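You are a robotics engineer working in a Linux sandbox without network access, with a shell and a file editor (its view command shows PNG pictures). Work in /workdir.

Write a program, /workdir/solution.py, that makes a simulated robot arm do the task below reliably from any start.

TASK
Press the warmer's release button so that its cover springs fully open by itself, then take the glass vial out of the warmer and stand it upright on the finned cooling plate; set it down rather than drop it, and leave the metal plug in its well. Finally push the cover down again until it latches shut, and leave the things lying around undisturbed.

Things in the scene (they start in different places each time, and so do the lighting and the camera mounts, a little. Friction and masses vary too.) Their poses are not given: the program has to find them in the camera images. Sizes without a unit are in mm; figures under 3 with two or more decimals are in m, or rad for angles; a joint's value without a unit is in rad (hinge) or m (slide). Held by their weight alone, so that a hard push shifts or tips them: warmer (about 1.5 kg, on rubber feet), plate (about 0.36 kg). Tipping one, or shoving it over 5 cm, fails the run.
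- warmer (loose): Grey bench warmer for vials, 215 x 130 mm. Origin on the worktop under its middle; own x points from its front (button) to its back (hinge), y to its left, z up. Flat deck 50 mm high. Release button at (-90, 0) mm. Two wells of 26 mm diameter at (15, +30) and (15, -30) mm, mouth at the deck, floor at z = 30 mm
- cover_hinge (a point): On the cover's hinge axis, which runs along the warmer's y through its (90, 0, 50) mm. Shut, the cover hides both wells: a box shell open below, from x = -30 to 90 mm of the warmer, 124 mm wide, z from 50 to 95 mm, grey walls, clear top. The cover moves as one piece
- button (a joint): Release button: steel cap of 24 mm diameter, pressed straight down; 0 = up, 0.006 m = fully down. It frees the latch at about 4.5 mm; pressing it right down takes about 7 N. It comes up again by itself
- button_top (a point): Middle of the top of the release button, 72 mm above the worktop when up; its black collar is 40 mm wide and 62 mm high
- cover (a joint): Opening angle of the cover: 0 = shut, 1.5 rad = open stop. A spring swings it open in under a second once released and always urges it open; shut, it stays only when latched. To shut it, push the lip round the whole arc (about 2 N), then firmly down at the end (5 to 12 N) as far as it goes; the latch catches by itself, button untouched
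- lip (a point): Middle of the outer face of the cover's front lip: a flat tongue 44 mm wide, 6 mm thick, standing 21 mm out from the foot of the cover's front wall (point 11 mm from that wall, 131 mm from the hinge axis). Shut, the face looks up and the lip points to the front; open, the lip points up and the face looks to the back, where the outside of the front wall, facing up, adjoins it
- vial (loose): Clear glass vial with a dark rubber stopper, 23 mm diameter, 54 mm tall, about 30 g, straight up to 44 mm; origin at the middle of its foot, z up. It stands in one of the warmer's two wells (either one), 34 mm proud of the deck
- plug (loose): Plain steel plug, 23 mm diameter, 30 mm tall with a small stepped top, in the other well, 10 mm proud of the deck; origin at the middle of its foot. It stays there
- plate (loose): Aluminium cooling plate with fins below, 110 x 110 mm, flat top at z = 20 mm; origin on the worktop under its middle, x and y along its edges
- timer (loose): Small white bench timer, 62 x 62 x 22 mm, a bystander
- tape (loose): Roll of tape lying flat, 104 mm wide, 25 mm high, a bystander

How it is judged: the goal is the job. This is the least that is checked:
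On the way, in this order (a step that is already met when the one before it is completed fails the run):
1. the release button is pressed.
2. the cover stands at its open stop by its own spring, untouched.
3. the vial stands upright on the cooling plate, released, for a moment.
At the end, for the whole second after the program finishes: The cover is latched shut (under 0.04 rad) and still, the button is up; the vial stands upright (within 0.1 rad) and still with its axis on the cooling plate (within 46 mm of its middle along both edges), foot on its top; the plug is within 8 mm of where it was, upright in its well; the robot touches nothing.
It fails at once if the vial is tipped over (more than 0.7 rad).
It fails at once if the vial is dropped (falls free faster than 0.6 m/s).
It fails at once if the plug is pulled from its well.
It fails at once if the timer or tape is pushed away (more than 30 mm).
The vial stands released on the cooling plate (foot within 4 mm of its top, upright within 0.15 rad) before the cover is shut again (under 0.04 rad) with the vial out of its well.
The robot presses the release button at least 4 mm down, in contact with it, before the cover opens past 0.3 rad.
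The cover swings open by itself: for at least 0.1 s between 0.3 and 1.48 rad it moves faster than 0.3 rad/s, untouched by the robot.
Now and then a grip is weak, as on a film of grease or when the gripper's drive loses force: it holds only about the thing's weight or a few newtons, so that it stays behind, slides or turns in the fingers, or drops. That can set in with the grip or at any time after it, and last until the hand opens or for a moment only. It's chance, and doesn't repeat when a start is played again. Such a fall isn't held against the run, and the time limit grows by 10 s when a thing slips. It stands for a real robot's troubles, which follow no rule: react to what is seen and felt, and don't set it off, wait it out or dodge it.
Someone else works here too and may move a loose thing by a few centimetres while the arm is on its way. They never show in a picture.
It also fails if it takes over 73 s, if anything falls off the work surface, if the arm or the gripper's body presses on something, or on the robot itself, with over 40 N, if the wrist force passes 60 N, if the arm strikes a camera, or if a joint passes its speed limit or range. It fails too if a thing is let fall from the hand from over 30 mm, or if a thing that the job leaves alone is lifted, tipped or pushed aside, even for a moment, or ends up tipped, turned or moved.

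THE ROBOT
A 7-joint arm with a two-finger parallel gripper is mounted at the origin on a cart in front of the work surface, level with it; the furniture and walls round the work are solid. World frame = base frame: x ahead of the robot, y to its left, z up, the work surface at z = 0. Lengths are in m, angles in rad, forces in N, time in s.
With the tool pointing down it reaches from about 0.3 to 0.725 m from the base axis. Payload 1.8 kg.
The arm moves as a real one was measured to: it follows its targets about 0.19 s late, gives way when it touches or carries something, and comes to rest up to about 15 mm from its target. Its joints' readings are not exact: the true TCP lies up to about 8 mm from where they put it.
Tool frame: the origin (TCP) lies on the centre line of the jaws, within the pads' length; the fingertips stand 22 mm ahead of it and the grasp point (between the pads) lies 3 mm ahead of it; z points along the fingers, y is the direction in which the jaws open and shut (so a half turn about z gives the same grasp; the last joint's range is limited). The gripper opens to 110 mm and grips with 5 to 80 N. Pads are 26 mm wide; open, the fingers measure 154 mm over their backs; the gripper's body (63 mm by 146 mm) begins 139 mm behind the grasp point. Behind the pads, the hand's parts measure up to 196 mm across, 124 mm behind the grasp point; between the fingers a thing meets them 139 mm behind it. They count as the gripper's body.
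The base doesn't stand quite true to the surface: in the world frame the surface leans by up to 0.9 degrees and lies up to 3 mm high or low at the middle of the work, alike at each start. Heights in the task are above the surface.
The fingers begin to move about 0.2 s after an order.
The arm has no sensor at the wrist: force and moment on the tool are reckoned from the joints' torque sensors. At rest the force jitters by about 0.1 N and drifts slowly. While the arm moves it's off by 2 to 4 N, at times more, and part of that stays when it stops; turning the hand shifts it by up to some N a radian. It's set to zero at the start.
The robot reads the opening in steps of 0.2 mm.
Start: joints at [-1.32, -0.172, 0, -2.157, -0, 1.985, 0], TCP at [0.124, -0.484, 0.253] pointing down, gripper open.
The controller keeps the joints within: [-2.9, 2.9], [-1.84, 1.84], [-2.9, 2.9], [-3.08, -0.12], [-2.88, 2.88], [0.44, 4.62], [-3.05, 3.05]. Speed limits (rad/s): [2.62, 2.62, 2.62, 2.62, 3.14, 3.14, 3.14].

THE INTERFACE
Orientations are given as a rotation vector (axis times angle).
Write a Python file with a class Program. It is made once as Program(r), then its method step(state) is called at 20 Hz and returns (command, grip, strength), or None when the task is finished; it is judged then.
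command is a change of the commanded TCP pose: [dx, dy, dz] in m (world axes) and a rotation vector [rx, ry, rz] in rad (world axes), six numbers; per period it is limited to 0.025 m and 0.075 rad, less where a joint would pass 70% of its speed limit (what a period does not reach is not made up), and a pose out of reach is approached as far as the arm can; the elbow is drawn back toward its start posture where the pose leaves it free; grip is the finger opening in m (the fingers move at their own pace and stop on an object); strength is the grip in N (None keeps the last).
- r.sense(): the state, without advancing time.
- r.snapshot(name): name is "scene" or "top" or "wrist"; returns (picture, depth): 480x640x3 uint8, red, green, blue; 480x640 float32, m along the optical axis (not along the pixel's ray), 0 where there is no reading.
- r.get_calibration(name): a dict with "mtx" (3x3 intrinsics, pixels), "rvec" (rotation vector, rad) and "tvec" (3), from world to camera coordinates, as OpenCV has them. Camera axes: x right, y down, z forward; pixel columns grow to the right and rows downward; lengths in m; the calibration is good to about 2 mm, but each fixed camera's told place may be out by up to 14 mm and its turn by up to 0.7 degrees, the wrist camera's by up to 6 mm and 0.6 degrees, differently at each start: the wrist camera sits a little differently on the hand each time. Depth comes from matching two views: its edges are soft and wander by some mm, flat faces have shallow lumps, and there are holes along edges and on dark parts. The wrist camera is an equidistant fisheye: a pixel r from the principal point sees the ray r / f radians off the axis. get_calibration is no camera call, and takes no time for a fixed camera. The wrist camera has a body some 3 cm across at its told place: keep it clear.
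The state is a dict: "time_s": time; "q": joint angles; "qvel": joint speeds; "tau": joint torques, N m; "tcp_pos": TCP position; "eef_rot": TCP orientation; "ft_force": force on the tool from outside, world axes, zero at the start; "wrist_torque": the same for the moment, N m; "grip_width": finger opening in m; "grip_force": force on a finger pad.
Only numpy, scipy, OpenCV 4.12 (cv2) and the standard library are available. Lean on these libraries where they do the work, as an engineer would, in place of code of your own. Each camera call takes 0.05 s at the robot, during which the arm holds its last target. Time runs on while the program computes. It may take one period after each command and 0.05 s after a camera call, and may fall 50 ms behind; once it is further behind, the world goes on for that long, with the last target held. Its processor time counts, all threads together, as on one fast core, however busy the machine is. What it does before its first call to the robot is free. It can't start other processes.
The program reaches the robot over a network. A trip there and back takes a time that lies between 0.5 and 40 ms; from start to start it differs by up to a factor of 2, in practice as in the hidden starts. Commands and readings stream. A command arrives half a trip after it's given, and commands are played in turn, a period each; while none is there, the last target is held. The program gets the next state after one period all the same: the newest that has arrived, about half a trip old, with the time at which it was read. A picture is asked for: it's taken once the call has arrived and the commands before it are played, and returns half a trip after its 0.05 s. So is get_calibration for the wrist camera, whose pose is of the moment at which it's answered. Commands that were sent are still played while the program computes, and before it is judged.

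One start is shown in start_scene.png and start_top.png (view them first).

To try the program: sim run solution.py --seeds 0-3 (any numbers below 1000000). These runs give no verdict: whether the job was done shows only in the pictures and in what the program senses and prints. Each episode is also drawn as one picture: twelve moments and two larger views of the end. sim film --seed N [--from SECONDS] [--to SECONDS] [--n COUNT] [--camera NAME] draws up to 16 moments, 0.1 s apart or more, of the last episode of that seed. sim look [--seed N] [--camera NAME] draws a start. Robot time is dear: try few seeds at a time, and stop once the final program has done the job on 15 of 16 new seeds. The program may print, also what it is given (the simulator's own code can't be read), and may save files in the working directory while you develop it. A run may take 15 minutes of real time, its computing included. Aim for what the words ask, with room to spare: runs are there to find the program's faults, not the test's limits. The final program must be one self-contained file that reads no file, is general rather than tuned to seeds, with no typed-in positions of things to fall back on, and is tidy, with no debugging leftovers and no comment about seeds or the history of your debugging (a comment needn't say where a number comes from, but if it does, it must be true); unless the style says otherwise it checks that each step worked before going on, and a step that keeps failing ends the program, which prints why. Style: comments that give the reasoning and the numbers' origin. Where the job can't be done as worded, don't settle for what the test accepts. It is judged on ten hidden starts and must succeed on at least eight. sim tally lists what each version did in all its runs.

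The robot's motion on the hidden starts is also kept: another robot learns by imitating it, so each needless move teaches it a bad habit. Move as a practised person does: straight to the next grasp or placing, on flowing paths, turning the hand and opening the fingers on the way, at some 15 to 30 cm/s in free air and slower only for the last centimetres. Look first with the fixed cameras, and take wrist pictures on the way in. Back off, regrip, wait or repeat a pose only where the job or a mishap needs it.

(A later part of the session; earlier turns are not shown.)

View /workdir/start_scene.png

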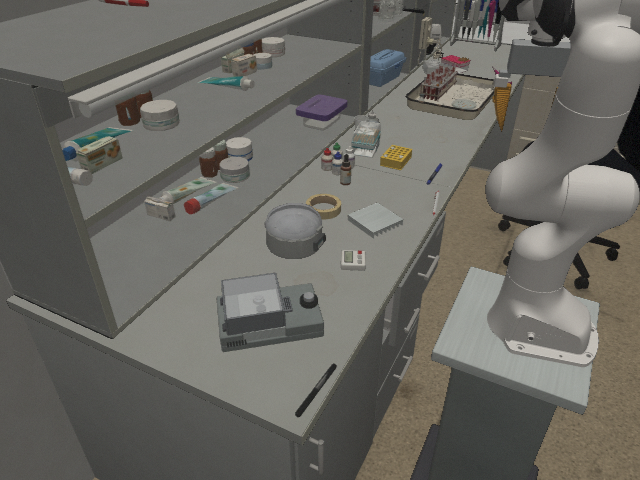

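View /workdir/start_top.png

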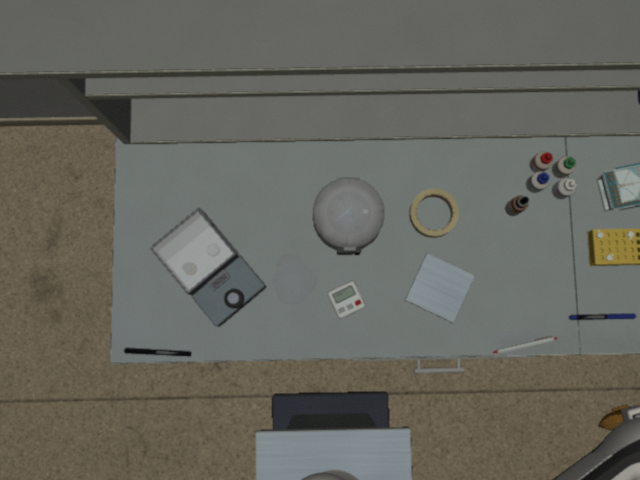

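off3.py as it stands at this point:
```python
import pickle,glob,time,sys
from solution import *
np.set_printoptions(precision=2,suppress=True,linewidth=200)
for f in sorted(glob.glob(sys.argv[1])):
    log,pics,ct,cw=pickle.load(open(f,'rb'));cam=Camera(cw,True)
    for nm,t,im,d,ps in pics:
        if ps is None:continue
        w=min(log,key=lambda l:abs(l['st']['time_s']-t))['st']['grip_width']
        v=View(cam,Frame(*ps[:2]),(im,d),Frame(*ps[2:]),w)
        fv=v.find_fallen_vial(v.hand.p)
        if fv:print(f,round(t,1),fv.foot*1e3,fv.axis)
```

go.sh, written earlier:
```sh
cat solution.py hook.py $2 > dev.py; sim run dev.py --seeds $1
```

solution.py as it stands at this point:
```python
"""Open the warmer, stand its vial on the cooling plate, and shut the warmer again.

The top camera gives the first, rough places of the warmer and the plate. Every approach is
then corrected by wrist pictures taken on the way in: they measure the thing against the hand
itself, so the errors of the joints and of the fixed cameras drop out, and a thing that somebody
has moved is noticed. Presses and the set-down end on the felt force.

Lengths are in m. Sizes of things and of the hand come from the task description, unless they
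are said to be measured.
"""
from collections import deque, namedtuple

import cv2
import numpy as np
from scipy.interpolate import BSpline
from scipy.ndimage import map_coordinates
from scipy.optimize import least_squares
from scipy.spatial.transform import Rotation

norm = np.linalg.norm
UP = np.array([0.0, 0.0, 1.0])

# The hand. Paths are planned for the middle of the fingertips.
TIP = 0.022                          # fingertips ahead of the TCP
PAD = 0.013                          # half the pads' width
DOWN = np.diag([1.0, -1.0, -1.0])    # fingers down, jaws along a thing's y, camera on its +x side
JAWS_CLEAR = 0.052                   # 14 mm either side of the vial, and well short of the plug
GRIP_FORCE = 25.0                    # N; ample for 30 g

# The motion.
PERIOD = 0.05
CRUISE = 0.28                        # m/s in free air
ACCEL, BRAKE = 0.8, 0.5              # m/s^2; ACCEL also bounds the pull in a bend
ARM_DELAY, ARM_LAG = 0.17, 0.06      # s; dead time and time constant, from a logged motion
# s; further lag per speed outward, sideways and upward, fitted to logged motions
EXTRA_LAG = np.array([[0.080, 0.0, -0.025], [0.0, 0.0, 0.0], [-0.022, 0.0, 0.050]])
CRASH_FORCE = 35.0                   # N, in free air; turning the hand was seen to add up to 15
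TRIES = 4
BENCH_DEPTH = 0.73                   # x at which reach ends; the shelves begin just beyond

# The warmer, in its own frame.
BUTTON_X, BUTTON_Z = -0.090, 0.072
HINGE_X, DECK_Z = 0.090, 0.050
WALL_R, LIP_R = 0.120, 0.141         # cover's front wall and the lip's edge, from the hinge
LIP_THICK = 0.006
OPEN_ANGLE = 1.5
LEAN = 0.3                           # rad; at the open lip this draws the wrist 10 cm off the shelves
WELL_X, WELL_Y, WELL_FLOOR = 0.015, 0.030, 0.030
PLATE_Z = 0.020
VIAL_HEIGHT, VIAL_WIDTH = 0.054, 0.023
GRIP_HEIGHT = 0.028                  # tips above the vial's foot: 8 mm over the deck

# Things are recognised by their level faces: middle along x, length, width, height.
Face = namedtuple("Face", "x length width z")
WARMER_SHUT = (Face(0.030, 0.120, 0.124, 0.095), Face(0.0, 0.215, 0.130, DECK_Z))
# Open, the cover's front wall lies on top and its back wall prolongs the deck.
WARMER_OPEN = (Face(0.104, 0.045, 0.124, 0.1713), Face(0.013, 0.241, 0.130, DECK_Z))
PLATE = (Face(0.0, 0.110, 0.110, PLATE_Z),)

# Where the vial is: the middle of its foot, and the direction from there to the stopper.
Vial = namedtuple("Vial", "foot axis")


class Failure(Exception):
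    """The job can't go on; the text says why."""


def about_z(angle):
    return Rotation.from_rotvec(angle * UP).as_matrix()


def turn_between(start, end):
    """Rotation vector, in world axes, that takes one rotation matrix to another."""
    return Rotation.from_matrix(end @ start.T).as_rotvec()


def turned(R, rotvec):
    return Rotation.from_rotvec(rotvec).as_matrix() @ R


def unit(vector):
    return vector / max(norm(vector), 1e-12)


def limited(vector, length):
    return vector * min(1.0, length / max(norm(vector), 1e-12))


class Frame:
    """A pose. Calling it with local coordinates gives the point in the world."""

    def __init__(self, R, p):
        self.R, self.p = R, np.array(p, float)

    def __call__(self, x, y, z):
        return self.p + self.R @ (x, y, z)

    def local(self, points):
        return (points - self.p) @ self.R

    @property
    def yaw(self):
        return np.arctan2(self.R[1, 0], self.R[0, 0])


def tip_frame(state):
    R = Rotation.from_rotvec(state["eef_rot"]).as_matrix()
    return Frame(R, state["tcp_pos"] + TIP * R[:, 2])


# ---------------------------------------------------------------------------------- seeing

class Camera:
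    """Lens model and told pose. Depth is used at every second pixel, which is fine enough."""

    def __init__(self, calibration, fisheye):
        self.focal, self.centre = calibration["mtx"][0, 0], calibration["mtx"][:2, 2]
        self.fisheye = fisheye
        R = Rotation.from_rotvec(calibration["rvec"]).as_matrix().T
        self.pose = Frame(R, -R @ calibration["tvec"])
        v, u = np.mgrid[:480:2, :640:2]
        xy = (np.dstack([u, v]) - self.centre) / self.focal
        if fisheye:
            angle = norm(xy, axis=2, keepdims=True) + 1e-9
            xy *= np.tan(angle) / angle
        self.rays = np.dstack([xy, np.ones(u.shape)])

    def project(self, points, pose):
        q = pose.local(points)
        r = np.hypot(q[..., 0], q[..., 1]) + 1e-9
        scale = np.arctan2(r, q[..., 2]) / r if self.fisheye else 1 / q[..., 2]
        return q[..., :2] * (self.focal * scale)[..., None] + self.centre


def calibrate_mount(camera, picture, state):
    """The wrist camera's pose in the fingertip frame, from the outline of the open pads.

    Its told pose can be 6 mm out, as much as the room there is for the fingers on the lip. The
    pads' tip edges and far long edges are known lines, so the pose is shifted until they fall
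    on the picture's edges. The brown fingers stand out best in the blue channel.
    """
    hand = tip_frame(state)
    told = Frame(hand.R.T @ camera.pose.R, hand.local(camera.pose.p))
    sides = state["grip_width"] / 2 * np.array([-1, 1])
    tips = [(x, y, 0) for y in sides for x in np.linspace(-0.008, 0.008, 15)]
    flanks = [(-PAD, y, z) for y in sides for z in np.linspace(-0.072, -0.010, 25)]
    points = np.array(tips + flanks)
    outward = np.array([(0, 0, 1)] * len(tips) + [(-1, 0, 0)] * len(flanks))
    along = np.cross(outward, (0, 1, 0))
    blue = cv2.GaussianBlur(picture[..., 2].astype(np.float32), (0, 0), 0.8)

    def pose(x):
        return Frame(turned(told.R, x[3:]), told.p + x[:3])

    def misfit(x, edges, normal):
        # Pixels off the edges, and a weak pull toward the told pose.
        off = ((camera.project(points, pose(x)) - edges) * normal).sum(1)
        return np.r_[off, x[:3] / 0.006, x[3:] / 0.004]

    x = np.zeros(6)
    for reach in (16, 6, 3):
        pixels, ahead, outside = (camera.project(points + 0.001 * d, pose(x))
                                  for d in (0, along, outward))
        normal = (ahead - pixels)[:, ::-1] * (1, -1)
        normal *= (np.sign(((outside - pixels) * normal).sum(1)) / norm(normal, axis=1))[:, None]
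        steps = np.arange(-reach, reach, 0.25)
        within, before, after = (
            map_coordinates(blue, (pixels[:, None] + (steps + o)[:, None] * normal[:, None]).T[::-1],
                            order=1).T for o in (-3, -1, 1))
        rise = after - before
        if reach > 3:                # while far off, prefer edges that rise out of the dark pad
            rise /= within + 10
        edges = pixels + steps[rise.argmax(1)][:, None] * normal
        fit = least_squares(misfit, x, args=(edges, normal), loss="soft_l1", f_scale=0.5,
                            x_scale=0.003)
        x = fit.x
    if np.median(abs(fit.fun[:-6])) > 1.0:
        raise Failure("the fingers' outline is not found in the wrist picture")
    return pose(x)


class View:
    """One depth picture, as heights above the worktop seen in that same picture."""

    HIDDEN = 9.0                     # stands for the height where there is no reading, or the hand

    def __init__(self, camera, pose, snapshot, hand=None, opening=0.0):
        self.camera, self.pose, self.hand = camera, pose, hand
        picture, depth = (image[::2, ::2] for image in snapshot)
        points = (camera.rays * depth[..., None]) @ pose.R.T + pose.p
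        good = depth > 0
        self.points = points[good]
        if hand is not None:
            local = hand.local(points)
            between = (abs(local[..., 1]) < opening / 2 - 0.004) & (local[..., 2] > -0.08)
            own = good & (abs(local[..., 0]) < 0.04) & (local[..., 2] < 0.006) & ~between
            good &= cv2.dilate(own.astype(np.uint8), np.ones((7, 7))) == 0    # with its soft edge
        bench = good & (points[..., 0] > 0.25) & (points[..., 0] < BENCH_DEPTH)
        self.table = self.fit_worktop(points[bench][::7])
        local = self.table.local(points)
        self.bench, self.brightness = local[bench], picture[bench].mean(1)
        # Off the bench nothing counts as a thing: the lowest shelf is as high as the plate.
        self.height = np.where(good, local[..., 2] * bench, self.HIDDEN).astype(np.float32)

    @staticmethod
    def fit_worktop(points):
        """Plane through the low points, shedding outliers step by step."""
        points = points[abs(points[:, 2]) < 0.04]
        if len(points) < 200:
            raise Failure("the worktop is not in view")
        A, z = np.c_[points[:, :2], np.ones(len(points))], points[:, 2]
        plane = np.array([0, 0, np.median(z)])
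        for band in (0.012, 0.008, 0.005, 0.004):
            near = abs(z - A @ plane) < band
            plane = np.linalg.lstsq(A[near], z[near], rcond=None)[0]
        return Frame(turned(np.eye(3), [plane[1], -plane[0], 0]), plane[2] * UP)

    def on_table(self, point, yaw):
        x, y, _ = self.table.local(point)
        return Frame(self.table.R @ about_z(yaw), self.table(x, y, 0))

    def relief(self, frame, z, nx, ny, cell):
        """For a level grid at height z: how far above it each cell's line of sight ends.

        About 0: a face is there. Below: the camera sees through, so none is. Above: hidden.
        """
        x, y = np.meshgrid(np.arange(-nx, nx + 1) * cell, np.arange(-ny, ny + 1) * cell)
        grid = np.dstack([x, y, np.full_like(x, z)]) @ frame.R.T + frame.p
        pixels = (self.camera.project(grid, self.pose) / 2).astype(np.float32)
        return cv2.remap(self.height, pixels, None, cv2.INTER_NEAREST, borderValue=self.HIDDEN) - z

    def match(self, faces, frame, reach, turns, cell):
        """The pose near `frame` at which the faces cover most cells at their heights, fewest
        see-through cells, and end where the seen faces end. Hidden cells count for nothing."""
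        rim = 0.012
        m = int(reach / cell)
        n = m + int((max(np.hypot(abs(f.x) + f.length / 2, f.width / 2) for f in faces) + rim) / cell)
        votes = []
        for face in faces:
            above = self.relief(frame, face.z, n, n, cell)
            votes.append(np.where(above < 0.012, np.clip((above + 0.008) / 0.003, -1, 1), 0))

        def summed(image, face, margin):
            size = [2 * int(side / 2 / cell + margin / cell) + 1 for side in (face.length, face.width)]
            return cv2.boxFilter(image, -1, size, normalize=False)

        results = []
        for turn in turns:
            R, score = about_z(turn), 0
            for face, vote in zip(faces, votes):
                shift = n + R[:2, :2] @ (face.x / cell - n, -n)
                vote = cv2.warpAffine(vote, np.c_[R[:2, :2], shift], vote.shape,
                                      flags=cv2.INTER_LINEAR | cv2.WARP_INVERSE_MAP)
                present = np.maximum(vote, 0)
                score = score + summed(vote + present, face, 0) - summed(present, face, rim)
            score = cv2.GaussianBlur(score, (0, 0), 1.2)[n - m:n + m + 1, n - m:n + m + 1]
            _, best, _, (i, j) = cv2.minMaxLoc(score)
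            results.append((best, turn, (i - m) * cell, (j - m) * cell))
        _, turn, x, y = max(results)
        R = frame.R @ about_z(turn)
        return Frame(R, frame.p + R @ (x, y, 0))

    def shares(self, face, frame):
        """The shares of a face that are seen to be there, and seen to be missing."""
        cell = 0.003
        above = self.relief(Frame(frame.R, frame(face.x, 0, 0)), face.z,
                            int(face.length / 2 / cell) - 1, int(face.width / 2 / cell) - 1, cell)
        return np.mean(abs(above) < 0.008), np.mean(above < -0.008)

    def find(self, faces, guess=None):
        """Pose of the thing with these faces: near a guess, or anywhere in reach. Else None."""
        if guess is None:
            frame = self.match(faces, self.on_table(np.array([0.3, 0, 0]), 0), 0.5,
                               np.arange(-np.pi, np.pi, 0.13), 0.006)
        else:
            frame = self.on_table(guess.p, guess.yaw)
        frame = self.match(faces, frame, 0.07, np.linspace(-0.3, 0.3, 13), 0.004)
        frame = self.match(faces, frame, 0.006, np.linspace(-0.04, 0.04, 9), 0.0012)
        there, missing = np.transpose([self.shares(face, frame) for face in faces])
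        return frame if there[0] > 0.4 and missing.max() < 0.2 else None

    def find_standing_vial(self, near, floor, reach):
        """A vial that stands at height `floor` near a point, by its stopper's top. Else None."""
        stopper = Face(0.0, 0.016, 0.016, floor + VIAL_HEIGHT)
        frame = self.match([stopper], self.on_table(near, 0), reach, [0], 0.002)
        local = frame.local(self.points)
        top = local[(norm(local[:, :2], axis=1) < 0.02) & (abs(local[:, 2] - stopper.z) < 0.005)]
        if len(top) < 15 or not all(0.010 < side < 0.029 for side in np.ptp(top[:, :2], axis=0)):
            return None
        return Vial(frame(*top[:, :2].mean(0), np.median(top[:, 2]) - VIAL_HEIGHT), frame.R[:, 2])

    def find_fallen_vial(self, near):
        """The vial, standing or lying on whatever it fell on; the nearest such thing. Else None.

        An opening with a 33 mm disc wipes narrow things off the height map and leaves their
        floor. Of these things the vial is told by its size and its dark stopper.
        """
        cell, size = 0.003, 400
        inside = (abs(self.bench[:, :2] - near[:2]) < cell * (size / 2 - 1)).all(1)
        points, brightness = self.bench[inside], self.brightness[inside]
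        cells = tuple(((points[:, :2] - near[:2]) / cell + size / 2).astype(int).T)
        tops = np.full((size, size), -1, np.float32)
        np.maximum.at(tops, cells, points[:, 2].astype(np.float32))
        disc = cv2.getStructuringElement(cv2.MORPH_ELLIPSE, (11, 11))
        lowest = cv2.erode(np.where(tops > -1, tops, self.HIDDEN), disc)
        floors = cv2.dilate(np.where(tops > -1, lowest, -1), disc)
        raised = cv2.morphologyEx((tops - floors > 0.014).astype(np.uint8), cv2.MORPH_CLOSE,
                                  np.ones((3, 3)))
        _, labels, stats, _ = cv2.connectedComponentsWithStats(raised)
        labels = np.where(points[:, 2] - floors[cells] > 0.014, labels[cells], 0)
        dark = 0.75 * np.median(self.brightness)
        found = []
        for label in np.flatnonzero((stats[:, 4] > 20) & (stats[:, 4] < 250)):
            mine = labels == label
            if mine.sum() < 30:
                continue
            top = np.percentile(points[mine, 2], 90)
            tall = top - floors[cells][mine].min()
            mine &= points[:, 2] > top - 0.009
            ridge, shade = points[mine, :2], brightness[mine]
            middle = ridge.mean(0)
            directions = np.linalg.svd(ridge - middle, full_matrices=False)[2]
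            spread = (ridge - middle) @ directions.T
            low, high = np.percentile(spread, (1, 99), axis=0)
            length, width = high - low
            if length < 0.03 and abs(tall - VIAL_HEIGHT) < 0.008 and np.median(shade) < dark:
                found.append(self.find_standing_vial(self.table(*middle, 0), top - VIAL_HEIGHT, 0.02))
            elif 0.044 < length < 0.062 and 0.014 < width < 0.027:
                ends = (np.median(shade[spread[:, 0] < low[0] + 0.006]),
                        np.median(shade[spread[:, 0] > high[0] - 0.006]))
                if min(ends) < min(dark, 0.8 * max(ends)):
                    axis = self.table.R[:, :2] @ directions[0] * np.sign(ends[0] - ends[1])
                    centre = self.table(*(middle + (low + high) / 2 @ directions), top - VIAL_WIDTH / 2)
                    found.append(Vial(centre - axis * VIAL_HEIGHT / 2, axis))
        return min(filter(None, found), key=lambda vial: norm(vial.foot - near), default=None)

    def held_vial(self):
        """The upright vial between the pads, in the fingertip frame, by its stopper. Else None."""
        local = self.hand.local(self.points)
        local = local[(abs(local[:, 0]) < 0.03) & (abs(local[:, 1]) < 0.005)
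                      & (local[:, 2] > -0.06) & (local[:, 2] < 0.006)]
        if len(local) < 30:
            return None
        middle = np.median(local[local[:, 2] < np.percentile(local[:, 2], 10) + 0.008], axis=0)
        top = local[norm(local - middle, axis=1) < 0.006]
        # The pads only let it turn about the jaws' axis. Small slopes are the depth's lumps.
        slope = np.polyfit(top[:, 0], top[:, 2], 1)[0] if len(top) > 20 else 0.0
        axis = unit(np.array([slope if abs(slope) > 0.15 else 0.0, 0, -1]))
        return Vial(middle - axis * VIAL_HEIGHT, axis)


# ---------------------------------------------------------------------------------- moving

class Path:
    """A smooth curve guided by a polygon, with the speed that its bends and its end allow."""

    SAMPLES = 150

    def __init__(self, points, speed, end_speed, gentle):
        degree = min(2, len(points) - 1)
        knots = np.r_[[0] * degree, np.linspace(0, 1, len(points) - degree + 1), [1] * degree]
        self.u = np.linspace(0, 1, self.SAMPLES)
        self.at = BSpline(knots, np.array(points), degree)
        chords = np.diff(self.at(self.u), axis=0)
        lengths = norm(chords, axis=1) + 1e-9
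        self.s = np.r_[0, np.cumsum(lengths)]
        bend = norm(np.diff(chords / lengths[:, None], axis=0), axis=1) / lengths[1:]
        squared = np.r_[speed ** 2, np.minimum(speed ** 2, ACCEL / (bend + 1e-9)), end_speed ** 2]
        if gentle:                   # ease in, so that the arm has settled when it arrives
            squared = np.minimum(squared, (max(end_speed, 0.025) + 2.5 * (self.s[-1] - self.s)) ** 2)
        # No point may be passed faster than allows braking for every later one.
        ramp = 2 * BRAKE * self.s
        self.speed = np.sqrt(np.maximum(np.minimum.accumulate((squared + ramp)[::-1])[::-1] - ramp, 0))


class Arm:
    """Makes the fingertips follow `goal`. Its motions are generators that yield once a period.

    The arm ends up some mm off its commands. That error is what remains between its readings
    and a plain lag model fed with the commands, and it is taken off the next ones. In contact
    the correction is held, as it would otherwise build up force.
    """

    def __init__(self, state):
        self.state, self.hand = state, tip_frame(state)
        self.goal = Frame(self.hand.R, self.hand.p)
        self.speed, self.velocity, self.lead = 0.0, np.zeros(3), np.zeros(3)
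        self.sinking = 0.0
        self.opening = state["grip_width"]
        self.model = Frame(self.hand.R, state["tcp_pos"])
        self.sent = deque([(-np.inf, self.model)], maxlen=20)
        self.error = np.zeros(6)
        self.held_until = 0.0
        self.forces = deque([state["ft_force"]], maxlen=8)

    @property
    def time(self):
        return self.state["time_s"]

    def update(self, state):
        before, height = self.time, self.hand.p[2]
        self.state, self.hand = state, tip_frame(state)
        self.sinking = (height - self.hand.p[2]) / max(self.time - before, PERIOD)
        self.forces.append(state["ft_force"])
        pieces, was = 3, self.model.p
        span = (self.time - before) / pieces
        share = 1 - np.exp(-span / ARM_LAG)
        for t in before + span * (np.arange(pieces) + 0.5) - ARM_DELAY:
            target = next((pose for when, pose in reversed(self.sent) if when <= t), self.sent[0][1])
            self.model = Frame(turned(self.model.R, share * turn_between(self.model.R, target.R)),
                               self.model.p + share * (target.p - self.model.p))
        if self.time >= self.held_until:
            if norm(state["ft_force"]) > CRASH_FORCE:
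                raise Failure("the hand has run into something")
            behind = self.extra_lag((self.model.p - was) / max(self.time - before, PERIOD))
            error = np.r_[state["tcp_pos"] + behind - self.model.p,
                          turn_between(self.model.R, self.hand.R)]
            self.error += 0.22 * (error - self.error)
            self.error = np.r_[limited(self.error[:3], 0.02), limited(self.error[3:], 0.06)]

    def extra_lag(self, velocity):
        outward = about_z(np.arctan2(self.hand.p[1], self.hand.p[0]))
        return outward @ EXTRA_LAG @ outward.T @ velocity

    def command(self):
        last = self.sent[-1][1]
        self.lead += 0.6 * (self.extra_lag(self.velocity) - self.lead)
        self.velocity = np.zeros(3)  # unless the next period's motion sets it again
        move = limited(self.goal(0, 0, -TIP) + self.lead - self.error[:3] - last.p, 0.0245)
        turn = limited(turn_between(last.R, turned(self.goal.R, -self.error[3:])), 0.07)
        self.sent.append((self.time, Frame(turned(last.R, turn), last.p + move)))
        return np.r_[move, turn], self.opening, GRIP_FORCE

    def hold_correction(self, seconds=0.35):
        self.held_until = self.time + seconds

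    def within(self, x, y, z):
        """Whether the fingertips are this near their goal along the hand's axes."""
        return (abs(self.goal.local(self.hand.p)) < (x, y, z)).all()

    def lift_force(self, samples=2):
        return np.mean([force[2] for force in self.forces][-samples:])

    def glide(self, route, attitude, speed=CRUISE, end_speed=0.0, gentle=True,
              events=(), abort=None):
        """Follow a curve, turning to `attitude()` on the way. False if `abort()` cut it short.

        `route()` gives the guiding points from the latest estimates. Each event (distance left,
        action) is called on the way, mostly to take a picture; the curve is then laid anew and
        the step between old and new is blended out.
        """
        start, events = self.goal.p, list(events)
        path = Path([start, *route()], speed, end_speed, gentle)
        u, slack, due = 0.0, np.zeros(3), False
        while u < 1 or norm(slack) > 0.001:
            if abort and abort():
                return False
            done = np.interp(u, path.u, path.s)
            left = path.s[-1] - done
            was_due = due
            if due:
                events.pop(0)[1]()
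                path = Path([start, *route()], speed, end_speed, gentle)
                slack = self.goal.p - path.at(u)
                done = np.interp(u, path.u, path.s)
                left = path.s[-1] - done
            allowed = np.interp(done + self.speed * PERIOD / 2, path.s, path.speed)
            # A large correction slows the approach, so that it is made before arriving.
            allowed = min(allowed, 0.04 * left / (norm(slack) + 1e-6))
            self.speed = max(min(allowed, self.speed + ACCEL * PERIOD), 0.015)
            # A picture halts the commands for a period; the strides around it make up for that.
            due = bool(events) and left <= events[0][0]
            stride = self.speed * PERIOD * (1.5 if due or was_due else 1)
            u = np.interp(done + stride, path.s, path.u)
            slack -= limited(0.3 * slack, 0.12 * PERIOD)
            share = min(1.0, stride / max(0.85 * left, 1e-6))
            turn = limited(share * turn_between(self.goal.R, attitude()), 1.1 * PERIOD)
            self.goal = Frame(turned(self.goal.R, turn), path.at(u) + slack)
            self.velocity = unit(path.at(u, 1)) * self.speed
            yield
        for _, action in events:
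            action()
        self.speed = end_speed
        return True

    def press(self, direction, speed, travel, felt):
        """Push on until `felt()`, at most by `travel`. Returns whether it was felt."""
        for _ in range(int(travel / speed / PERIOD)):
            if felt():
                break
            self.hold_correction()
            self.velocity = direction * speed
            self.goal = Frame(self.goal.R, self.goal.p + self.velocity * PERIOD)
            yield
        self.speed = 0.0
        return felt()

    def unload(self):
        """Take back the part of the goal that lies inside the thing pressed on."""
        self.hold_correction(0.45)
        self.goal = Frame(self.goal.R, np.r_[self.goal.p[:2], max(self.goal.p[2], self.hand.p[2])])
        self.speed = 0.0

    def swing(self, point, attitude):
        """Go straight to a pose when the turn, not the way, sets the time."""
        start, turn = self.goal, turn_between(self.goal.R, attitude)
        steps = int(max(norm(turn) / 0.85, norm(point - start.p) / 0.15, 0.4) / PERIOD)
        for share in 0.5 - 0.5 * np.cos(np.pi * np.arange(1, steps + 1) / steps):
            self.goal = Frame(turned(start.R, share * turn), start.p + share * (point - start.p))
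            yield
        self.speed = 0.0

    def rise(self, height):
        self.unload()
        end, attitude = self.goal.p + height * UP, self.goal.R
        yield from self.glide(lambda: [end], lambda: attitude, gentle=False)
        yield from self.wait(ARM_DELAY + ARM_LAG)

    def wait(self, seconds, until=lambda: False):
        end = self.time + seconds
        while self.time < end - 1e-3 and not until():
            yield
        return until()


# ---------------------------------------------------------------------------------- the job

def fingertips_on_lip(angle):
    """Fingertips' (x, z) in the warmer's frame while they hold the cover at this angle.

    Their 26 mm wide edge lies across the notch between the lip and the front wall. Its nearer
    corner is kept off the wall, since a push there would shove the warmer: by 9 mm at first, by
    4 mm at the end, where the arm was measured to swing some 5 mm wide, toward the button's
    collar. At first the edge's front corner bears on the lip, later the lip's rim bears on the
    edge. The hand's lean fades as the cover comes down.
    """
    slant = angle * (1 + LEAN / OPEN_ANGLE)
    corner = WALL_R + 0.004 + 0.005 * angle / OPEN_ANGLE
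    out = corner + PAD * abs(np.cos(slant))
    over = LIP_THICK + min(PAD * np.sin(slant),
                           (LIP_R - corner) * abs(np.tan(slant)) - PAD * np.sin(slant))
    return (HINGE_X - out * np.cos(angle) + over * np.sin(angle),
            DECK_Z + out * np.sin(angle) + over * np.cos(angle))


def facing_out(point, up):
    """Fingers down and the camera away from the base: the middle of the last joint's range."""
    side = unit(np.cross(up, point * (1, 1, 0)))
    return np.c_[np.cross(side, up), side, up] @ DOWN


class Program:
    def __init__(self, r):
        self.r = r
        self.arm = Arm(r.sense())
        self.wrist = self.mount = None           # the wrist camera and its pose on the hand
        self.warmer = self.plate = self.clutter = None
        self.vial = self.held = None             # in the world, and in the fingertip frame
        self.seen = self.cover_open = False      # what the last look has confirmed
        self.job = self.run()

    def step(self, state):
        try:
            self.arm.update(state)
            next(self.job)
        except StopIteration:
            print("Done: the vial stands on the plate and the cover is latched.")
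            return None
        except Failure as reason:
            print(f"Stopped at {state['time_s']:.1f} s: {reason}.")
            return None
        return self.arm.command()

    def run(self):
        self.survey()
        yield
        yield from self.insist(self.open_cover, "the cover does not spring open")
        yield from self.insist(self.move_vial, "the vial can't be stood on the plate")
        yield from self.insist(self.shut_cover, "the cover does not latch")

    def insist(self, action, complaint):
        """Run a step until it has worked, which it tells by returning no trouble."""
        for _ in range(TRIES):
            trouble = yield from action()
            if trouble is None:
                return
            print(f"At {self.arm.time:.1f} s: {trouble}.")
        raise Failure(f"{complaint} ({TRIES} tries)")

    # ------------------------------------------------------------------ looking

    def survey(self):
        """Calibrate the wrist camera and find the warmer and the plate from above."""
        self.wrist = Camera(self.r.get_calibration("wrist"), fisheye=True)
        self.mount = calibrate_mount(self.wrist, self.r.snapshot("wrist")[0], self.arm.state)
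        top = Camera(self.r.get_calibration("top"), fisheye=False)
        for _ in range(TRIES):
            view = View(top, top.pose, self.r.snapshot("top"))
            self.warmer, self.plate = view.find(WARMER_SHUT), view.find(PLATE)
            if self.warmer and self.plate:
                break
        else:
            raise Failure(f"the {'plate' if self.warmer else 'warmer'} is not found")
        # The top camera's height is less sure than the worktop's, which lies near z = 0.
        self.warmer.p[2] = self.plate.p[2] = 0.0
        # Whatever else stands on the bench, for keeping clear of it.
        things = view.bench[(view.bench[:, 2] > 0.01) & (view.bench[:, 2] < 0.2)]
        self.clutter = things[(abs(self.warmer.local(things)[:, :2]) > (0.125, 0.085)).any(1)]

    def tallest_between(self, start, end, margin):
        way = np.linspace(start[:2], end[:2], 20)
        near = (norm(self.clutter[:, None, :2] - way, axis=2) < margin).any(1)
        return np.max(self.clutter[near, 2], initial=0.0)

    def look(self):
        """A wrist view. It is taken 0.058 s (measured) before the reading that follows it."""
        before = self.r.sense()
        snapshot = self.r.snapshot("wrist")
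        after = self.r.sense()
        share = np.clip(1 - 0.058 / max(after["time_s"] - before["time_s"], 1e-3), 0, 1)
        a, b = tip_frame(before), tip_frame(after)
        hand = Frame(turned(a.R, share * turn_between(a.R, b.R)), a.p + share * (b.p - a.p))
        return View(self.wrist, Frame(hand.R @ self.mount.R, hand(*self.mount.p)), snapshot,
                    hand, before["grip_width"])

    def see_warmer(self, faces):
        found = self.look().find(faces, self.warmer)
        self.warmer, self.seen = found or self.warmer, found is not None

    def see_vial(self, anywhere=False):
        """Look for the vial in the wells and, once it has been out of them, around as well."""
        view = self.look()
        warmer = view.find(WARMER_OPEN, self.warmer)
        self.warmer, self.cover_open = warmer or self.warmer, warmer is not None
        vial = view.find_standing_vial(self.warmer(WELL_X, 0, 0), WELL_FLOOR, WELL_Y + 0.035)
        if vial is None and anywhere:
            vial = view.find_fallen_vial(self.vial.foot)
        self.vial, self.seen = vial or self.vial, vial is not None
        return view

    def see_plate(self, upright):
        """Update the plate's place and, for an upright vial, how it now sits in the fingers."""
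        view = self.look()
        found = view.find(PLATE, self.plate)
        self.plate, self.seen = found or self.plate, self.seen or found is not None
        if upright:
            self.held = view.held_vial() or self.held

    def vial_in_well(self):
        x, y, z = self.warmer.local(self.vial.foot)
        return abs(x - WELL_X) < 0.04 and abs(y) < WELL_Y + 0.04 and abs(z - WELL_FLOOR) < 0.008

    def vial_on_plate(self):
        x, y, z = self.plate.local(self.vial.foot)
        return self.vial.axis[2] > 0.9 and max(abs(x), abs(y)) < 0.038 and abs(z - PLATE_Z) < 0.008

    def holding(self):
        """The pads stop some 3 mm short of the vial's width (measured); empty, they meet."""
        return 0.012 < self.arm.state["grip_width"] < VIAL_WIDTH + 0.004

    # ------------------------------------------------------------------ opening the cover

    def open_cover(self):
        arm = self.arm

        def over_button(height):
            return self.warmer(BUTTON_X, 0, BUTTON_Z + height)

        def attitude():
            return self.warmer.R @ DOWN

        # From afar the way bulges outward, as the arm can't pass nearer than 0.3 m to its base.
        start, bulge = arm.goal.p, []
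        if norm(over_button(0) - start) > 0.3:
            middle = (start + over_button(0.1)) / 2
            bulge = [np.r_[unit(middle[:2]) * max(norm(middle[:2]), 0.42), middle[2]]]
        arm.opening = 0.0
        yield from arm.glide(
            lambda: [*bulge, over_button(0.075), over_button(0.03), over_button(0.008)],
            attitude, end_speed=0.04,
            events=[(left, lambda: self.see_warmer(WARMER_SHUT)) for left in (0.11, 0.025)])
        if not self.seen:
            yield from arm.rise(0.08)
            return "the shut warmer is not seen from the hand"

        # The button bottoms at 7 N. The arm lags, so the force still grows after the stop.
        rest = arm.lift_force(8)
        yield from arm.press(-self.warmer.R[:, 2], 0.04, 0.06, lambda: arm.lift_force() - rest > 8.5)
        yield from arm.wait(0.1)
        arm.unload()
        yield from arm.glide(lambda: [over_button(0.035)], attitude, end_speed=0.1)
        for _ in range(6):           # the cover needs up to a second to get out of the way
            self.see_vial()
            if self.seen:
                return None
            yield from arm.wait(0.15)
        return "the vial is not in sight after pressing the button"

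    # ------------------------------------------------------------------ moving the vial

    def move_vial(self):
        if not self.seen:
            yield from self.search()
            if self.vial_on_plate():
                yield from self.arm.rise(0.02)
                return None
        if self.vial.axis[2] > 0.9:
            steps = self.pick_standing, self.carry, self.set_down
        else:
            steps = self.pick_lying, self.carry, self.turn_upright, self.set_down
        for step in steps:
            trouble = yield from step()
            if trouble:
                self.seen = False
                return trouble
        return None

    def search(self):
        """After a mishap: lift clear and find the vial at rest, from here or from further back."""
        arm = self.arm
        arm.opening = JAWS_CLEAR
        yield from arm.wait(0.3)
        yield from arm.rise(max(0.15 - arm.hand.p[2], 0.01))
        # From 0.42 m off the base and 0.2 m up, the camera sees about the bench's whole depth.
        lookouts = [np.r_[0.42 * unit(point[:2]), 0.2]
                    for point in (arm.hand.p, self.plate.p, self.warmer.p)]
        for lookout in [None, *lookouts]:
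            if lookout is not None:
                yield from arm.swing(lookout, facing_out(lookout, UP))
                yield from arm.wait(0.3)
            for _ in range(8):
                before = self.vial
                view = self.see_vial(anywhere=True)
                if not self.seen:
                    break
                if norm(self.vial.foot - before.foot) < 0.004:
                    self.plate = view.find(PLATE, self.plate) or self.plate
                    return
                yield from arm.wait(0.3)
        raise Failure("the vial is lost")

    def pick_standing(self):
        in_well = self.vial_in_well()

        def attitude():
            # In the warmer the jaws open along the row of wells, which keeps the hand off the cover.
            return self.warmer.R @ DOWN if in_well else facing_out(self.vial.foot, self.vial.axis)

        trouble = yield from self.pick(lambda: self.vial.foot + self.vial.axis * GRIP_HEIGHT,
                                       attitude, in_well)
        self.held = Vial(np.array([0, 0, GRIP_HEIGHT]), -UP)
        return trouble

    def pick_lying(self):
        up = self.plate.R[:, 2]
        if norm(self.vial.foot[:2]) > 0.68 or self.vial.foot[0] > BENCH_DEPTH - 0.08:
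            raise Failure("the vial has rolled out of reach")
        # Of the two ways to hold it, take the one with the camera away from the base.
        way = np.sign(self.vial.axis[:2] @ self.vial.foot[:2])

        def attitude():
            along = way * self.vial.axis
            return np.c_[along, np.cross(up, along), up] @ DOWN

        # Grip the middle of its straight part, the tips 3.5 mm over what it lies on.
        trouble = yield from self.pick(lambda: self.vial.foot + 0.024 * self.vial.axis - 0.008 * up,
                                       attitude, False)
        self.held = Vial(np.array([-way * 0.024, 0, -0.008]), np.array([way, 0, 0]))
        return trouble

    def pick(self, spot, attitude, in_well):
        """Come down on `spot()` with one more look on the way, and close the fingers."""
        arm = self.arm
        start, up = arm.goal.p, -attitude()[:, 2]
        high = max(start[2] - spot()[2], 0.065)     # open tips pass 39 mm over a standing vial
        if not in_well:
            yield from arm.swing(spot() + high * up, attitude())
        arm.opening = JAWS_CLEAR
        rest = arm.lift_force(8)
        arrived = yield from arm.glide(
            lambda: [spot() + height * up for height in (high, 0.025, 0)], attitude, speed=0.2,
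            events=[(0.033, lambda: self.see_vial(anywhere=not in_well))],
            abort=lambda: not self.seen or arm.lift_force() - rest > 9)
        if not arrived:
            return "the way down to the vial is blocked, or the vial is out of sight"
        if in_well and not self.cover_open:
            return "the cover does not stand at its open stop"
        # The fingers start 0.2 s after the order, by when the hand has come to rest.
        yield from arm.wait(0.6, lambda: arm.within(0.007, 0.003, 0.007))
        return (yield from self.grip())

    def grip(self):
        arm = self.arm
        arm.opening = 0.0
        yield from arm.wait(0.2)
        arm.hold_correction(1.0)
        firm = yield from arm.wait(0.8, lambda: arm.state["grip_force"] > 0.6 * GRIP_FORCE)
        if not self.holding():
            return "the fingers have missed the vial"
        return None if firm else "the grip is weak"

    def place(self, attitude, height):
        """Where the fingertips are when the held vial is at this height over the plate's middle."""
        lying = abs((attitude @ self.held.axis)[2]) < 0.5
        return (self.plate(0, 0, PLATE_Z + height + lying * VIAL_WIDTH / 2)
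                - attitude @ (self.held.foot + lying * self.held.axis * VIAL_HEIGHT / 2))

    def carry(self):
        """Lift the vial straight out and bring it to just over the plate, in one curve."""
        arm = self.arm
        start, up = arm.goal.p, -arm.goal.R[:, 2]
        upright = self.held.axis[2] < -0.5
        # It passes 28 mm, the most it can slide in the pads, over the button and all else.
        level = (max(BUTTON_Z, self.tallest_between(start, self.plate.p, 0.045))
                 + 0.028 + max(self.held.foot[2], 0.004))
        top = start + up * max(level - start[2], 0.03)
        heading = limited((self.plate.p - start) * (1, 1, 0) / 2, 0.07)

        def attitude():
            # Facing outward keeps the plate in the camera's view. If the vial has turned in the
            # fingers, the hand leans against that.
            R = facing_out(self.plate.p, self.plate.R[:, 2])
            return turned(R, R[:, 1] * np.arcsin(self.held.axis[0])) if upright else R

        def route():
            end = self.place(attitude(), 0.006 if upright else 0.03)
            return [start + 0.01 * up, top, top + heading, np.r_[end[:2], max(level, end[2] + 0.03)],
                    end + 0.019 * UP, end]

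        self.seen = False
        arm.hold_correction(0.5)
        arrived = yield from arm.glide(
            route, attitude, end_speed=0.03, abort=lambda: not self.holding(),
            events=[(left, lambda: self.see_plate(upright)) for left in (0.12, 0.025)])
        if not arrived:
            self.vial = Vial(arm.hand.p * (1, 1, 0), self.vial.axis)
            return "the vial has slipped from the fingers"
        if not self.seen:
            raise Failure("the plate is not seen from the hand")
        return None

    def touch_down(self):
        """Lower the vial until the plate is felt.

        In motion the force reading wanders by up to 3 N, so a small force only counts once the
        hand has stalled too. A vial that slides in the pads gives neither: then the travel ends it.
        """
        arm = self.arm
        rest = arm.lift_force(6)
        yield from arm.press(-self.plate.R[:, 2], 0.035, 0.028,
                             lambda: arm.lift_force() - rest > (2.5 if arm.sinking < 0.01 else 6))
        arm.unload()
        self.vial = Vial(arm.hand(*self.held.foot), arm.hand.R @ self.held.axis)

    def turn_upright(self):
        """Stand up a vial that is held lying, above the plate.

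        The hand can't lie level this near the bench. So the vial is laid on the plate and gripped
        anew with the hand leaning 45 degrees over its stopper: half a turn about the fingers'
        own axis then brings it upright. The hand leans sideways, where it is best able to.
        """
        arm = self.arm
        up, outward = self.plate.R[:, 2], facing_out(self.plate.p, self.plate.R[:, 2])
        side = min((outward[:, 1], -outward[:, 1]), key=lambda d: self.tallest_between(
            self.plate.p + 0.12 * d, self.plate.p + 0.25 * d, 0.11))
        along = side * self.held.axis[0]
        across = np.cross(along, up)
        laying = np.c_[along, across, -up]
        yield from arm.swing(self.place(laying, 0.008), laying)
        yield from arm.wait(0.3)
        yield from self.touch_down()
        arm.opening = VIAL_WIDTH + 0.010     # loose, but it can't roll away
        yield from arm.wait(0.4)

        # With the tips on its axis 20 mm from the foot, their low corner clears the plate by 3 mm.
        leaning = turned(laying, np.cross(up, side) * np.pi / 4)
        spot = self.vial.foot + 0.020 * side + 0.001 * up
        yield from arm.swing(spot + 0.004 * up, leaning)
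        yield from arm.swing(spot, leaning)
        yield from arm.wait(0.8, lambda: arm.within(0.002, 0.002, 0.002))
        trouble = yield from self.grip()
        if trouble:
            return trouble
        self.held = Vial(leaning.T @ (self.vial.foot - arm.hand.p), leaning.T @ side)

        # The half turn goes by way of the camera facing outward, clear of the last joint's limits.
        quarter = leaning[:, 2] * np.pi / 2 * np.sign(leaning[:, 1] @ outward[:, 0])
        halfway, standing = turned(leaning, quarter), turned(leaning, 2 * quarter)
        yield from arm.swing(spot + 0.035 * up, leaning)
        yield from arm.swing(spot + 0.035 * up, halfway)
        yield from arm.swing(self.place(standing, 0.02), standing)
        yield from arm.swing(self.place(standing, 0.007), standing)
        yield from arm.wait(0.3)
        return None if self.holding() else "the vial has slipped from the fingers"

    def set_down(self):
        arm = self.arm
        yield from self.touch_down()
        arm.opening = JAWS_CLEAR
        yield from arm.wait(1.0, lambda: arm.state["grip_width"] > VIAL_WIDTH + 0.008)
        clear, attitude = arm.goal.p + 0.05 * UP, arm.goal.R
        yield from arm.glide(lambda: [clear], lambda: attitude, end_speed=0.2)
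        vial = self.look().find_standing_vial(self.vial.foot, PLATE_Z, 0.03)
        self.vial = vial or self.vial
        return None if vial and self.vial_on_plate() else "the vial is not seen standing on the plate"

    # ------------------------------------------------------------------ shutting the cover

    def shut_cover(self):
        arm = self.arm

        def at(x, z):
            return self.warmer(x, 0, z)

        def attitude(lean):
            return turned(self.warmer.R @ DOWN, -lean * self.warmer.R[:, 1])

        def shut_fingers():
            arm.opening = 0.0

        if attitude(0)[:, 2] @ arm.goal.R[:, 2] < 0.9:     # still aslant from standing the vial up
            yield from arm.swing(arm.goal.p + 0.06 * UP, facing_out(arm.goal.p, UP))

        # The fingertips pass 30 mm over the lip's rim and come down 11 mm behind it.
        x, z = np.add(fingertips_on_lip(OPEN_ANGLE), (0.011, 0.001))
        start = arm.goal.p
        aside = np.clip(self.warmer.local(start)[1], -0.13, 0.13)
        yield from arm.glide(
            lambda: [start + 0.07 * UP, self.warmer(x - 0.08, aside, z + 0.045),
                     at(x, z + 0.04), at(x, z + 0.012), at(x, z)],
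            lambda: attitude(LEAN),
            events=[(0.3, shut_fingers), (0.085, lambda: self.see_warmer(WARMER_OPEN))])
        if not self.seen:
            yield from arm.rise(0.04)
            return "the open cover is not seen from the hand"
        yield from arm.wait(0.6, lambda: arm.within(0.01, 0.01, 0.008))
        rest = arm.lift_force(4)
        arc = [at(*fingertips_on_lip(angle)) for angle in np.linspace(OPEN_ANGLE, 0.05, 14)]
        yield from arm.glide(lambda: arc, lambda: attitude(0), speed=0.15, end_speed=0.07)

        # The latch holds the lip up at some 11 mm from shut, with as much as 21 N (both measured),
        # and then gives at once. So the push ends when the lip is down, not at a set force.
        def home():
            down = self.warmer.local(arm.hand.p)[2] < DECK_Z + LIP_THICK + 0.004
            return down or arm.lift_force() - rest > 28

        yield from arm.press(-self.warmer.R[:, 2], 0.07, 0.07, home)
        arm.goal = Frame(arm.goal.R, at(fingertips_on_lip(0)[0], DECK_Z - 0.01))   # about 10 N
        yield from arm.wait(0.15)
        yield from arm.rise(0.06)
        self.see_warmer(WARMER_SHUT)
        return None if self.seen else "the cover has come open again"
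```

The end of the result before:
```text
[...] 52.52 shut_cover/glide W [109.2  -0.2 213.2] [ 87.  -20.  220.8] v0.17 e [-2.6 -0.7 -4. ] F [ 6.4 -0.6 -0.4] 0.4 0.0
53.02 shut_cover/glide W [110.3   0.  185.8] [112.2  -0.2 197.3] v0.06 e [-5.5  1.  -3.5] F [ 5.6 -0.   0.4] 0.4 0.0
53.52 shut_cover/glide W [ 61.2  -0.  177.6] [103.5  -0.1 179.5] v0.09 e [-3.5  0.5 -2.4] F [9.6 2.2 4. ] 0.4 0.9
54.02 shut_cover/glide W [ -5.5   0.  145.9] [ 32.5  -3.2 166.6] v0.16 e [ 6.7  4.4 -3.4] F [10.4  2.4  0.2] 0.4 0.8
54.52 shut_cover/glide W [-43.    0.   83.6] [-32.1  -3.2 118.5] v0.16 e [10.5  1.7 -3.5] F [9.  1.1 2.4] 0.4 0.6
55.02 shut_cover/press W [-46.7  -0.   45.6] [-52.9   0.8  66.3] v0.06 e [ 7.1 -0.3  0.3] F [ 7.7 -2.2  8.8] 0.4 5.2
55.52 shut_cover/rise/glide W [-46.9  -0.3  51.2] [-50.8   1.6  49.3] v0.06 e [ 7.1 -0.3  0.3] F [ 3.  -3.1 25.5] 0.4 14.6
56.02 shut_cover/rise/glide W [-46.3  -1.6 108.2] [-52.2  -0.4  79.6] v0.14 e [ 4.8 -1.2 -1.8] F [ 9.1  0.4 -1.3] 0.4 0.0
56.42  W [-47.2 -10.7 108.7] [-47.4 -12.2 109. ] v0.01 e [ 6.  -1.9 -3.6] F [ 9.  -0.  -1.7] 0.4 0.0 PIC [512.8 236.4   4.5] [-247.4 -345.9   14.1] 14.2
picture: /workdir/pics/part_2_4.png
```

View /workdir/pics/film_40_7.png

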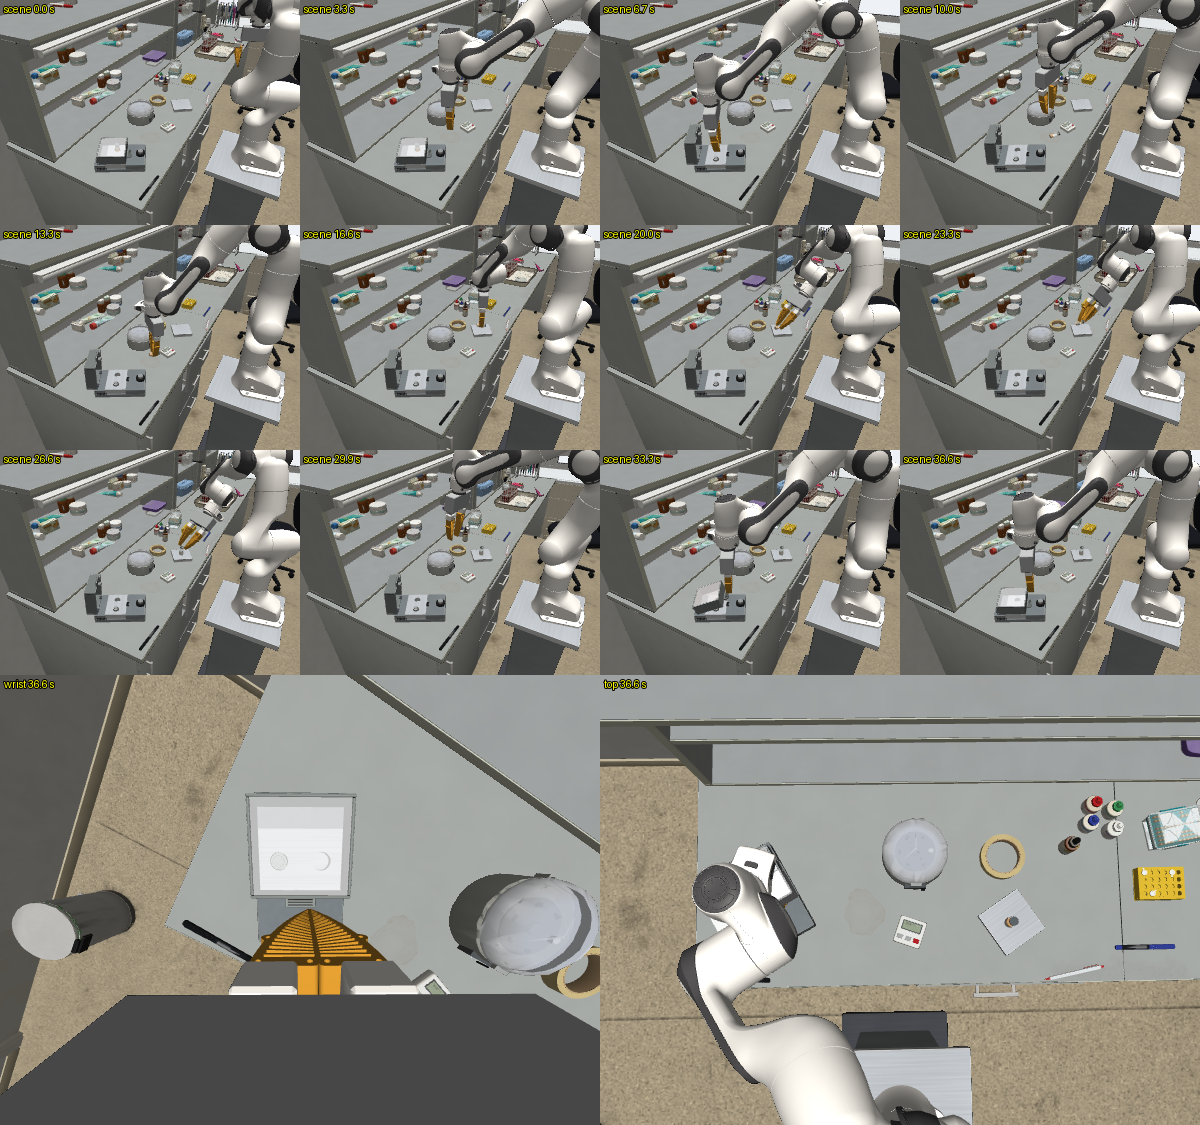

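```bash
cd /workdir; python3 - <<'E'
s=open('solution.py').read()
def rep(a,b):
    global s
    assert s.count(a)==1,a
    s=s.replace(a,b)
def between(a,b,new):
    global s
    i=s.index(a);j=s.index(b,i) if b else len(s)
    s=s[:i]+new+s[j:]
rep("""            if length < 0.03 and abs(""","""            # A piece of something larger, cut off by the view, can pass for a vial. So it must be
            # seen from above, and with lower ground in sight around it.
            around = np.abs(self.relief(self.on_table(self.table(*middle, 0), 0), top, 12, 12, cell) + 0.1)
            if norm(middle - self.pose.p[:2]) > 0.7 * self.pose.p[2] or np.mean(around < 0.088) < 0.55:
                continue
            if length < 0.03 and abs(""".replace("around = np.abs(self.relief(self.on_table(self.table(*middle, 0), 0), top, 12, 12, cell) + 0.1)","around = self.relief(self.on_table(self.table(*middle, 0), 0), top, 12, 12, cell)").replace("around < 0.088","around < -0.012").replace("< 0.55","< 0.4"))
rep('''"""The pads stop some 3 mm short of the vial's width (measured); empty, they meet."""
        return 0.012 <''','''"""Empty, the pads meet. On the vial they flex, and were seen to read from 11 to 22 mm."""
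        return 0.005 <''')
rep("""    def holding(self):""","""    def grip_is_firm(self):
        return self.arm.state["grip_force"] > 0.6 * GRIP_FORCE

    def holding(self):""")
rep("""lambda: arm.state["grip_force"] > 0.6 * GRIP_FORCE)""","self.grip_is_firm)")
rep("GRIP_HEIGHT = 0.028                  # tips above the vial's foot: 8 mm","GRIP_HEIGHT = 0.027                  # tips above the vial's foot: 7 mm")
rep("arm.within(0.007, 0.003, 0.007)","arm.within(0.007, 0.003, 0.006)")
rep('''"""After a mishap: lift clear and find the vial at rest, from here or from further back."""
        arm = self.arm
        arm.opening = JAWS_CLEAR
        yield from arm.wait(0.3)
''','''"""After a mishap: let go and find the vial, still in its well or else at rest elsewhere."""
        arm = self.arm
        arm.opening = JAWS_CLEAR
        yield from arm.wait(0.45)
        self.see_vial()
        if self.seen:
            return
''')
between("        high = max(start[2]","        if not in_well:","""        high = start[2] - spot()[2]
        if norm((start - spot())[:2]) > 0.012:
            high = max(high, 0.065)              # the tips then pass 38 mm over a standing vial
""")
rep("(high, 0.025, 0)","(high, min(0.025, high / 2), 0)")
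rep("""        self.seen = False
        arm.hold_correction(0.5)
        arrived = yield from arm.glide(
            route, attitude, end_speed=0.03, abort=lambda: not self.holding(),
            events=[(left, lambda: self.see_plate(upright)) for left in (0.12, 0.025)])
        if not arrived:
""","""        def weak_at_the_start():
            return not self.grip_is_firm() and norm(arm.hand.p - start) < 0.008

        self.seen = False
        arm.hold_correction(0.5)
        arrived = yield from arm.glide(
            route, attitude, end_speed=0.03, abort=lambda: weak_at_the_start() or not self.holding(),
            events=[(left, lambda: self.see_plate(upright)) for left in (0.12, 0.025)])
        if not arrived:
            if weak_at_the_start():  # better to grip anew here than to lose it on the way
                arm.goal, arm.speed = Frame(grasp.R, start), 0.0
                yield from arm.wait(0.3)
                return "the grip has gone weak"
""")
rep("""        start, up = arm.goal.p, -arm.goal.R[:, 2]
""","""        grasp = arm.goal
        start, up = grasp.p, -grasp.R[:, 2]
""")
rep("arm.goal, arm.speed = Frame(grasp.R, start), 0.0","arm.goal, arm.speed = grasp, 0.0")
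rep("""        arm.unload()
        self.vial = Vial(arm.hand(*self.held.foot), arm.hand.R @ self.held.axis)
""","""        arm.unload()

    def let_go(self, opening):
        arm = self.arm
        self.vial = Vial(arm.hand(*self.held.foot), arm.hand.R @ self.held.axis)
        arm.opening = opening
        yield from arm.wait(1.0, lambda: arm.state["grip_width"] > VIAL_WIDTH + 0.008)
""")
rep('"""Lower the vial until the plate is felt.','"""Lower the hand until the plate is felt.')
between("        arm.opening = VIAL_WIDTH + 0.010","        trouble = yield from self.grip()","""        yield from self.let_go(VIAL_WIDTH + 0.016)       # loose, but it can't roll away

        # The tips' low corner goes down to the plate, which puts their middle 2 mm under the vial's
        # axis, 20 mm from its foot. The arm strays while it turns, so that is done higher up.
        leaning = turned(laying, np.cross(up, side) * np.pi / 4)
        spot = self.vial.foot + 0.020 * side
        yield from arm.swing(spot + 0.008 * up, leaning, rate=0.5)
        yield from arm.wait(2.0, lambda: arm.within(0.003, 0.003, 0.003))
        yield from self.touch_down()
""")
rep("def swing(self, point, attitude):","def swing(self, point, attitude, rate=0.85):")
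rep("norm(turn) / 0.85","norm(turn) / rate")
rep("""        arm.opening = JAWS_CLEAR
        yield from arm.wait(1.0, lambda: arm.state["grip_width"] > VIAL_WIDTH + 0.008)
        clear""","""        yield from self.let_go(JAWS_CLEAR)
        clear""")
open('solution.py','w').write(s)
E
python3 off3.py 'd/run_*' | grep -v ' 1\.  \]'; echo;  python3 off3.py 'd/run_*' | grep ' 1\.  \]'; sed -i 's/^AT=.*/AT=34/' drop.py; bash go.sh 9 drop.py; sed -i 's/^AT=.*/AT=8/' drop.py; bash go.sh 6 drop.py
```

```text
d/run_1984.pkl 11.1 [458.32 -18.47  36.86] [-0.97 -0.24 -0.01]
d/run_1984.pkl 11.9 [455.96 -19.04  35.62] [-0.97 -0.23 -0.01]
d/run_1984.pkl 14.1 [464.67 -11.85  39.19] [-0.97 -0.24 -0.02]
d/run_2066.pkl 13.6 [474.69  75.17  16.26] [-0.96 -0.26 -0.01]
d/run_2066.pkl 13.9 [474.67  75.92  16.5 ] [-0.96 -0.29 -0.01]
d/run_2066.pkl 15.5 [474.47  79.46  17.2 ] [-0.95 -0.31 -0.01]
d/run_2066.pkl 32.4 [ 458.39 -150.49   37.33] [1.   0.08 0.01]
d/run_2066.pkl 32.7 [ 458.56 -150.21   37.14] [1.   0.06 0.01]
d/run_2066.pkl 34.4 [ 460.61 -148.05   38.09] [1.   0.04 0.01]
d/run_2100.pkl 9.5 [468.1   81.54  13.95] [-0.58 -0.82  0.  ]
d/run_2100.pkl 9.8 [467.51  81.86  14.03] [-0.57 -0.82  0.  ]
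d/run_2100.pkl 11.8 [467.05  84.68  14.2 ] [-0.56 -0.83  0.  ]

d/run_1251.pkl 11.3 [ 474.28 -289.81   26.93] [-0.01  0.02  1.  ]
d/run_1337.pkl 11.6 [ 417.9  -232.51   26.58] [-0.01  0.01  1.  ]
d/run_1339.pkl 13.2 [ 458.11 -299.41   25.1 ] [-0.01  0.02  1.  ]
d/run_1340.pkl 11.8 [ 468.4  -287.84   25.87] [-0.01  0.02  1.  ]
d/run_1344.pkl 11.5 [ 432.33 -204.35   24.62] [-0.01  0.01  1.  ]
d/run_1582.pkl 11.5 [ 455.75 -187.7    24.82] [-0.01  0.02  1.  ]
d/run_1583.pkl 11.9 [ 439.47 -266.64   24.94] [-0.01  0.02  1.  ]
d/run_1585.pkl 11.3 [ 466.38 -213.59   24.14] [-0.01  0.02  1.  ]
d/run_1587.pkl 11.8 [ 465.89 -202.65   23.65] [-0.02  0.02  1.  ]
d/run_1618.pkl 11.2 [ 439.31 -198.07   22.91] [-0.02  0.02  1.  ]
d/run_1937.pkl 12.1 [ 468.96 -204.43   23.61] [-0.02  0.01  1.  ]
d/run_1939.pkl 12.2 [ 438.34 -205.14   24.8 ] [-0.01  0.02  1.  ]
d/run_2066.pkl 48.4 [ 448.21 -183.87   21.74] [-0.02  0.03  1.  ]
seed 9: ran (40.59 s, 0.33 s of it while the program computed)
  peaks (forces smoothed over 0.04 s; joint_speed as a share of its limit): {'wrist_N': 51.58, 'joint_speed': 0.44}; upsets: ['plate was moved 22 mm at 8.7 s']
  printed:
    forced drop 34 8.7
    At 9.4 s: the vial has slipped from the fingers.
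    Done: the vial stands on the plate and the cover is latched.
    log 2195
seed 9 drawn, picture: /workdir/pics/film_41_9.png
1 run
seed 6: ran (38.18 s, 0.28 s of it while the program computed)
  peaks (forces smoothed over 0.04 s; joint_speed as a share of its limit): {'wrist_N': 31.81, 'joint_speed': 0.65}
  printed:
    forced drop 8 7.4333
    At 8.0 s: the vial has slipped from the fingers.
    Done: the vial stands on the plate and the cover is latched.
    log 2218
seed 6 drawn, picture: /workdir/pics/film_42_6.png
1 run
```

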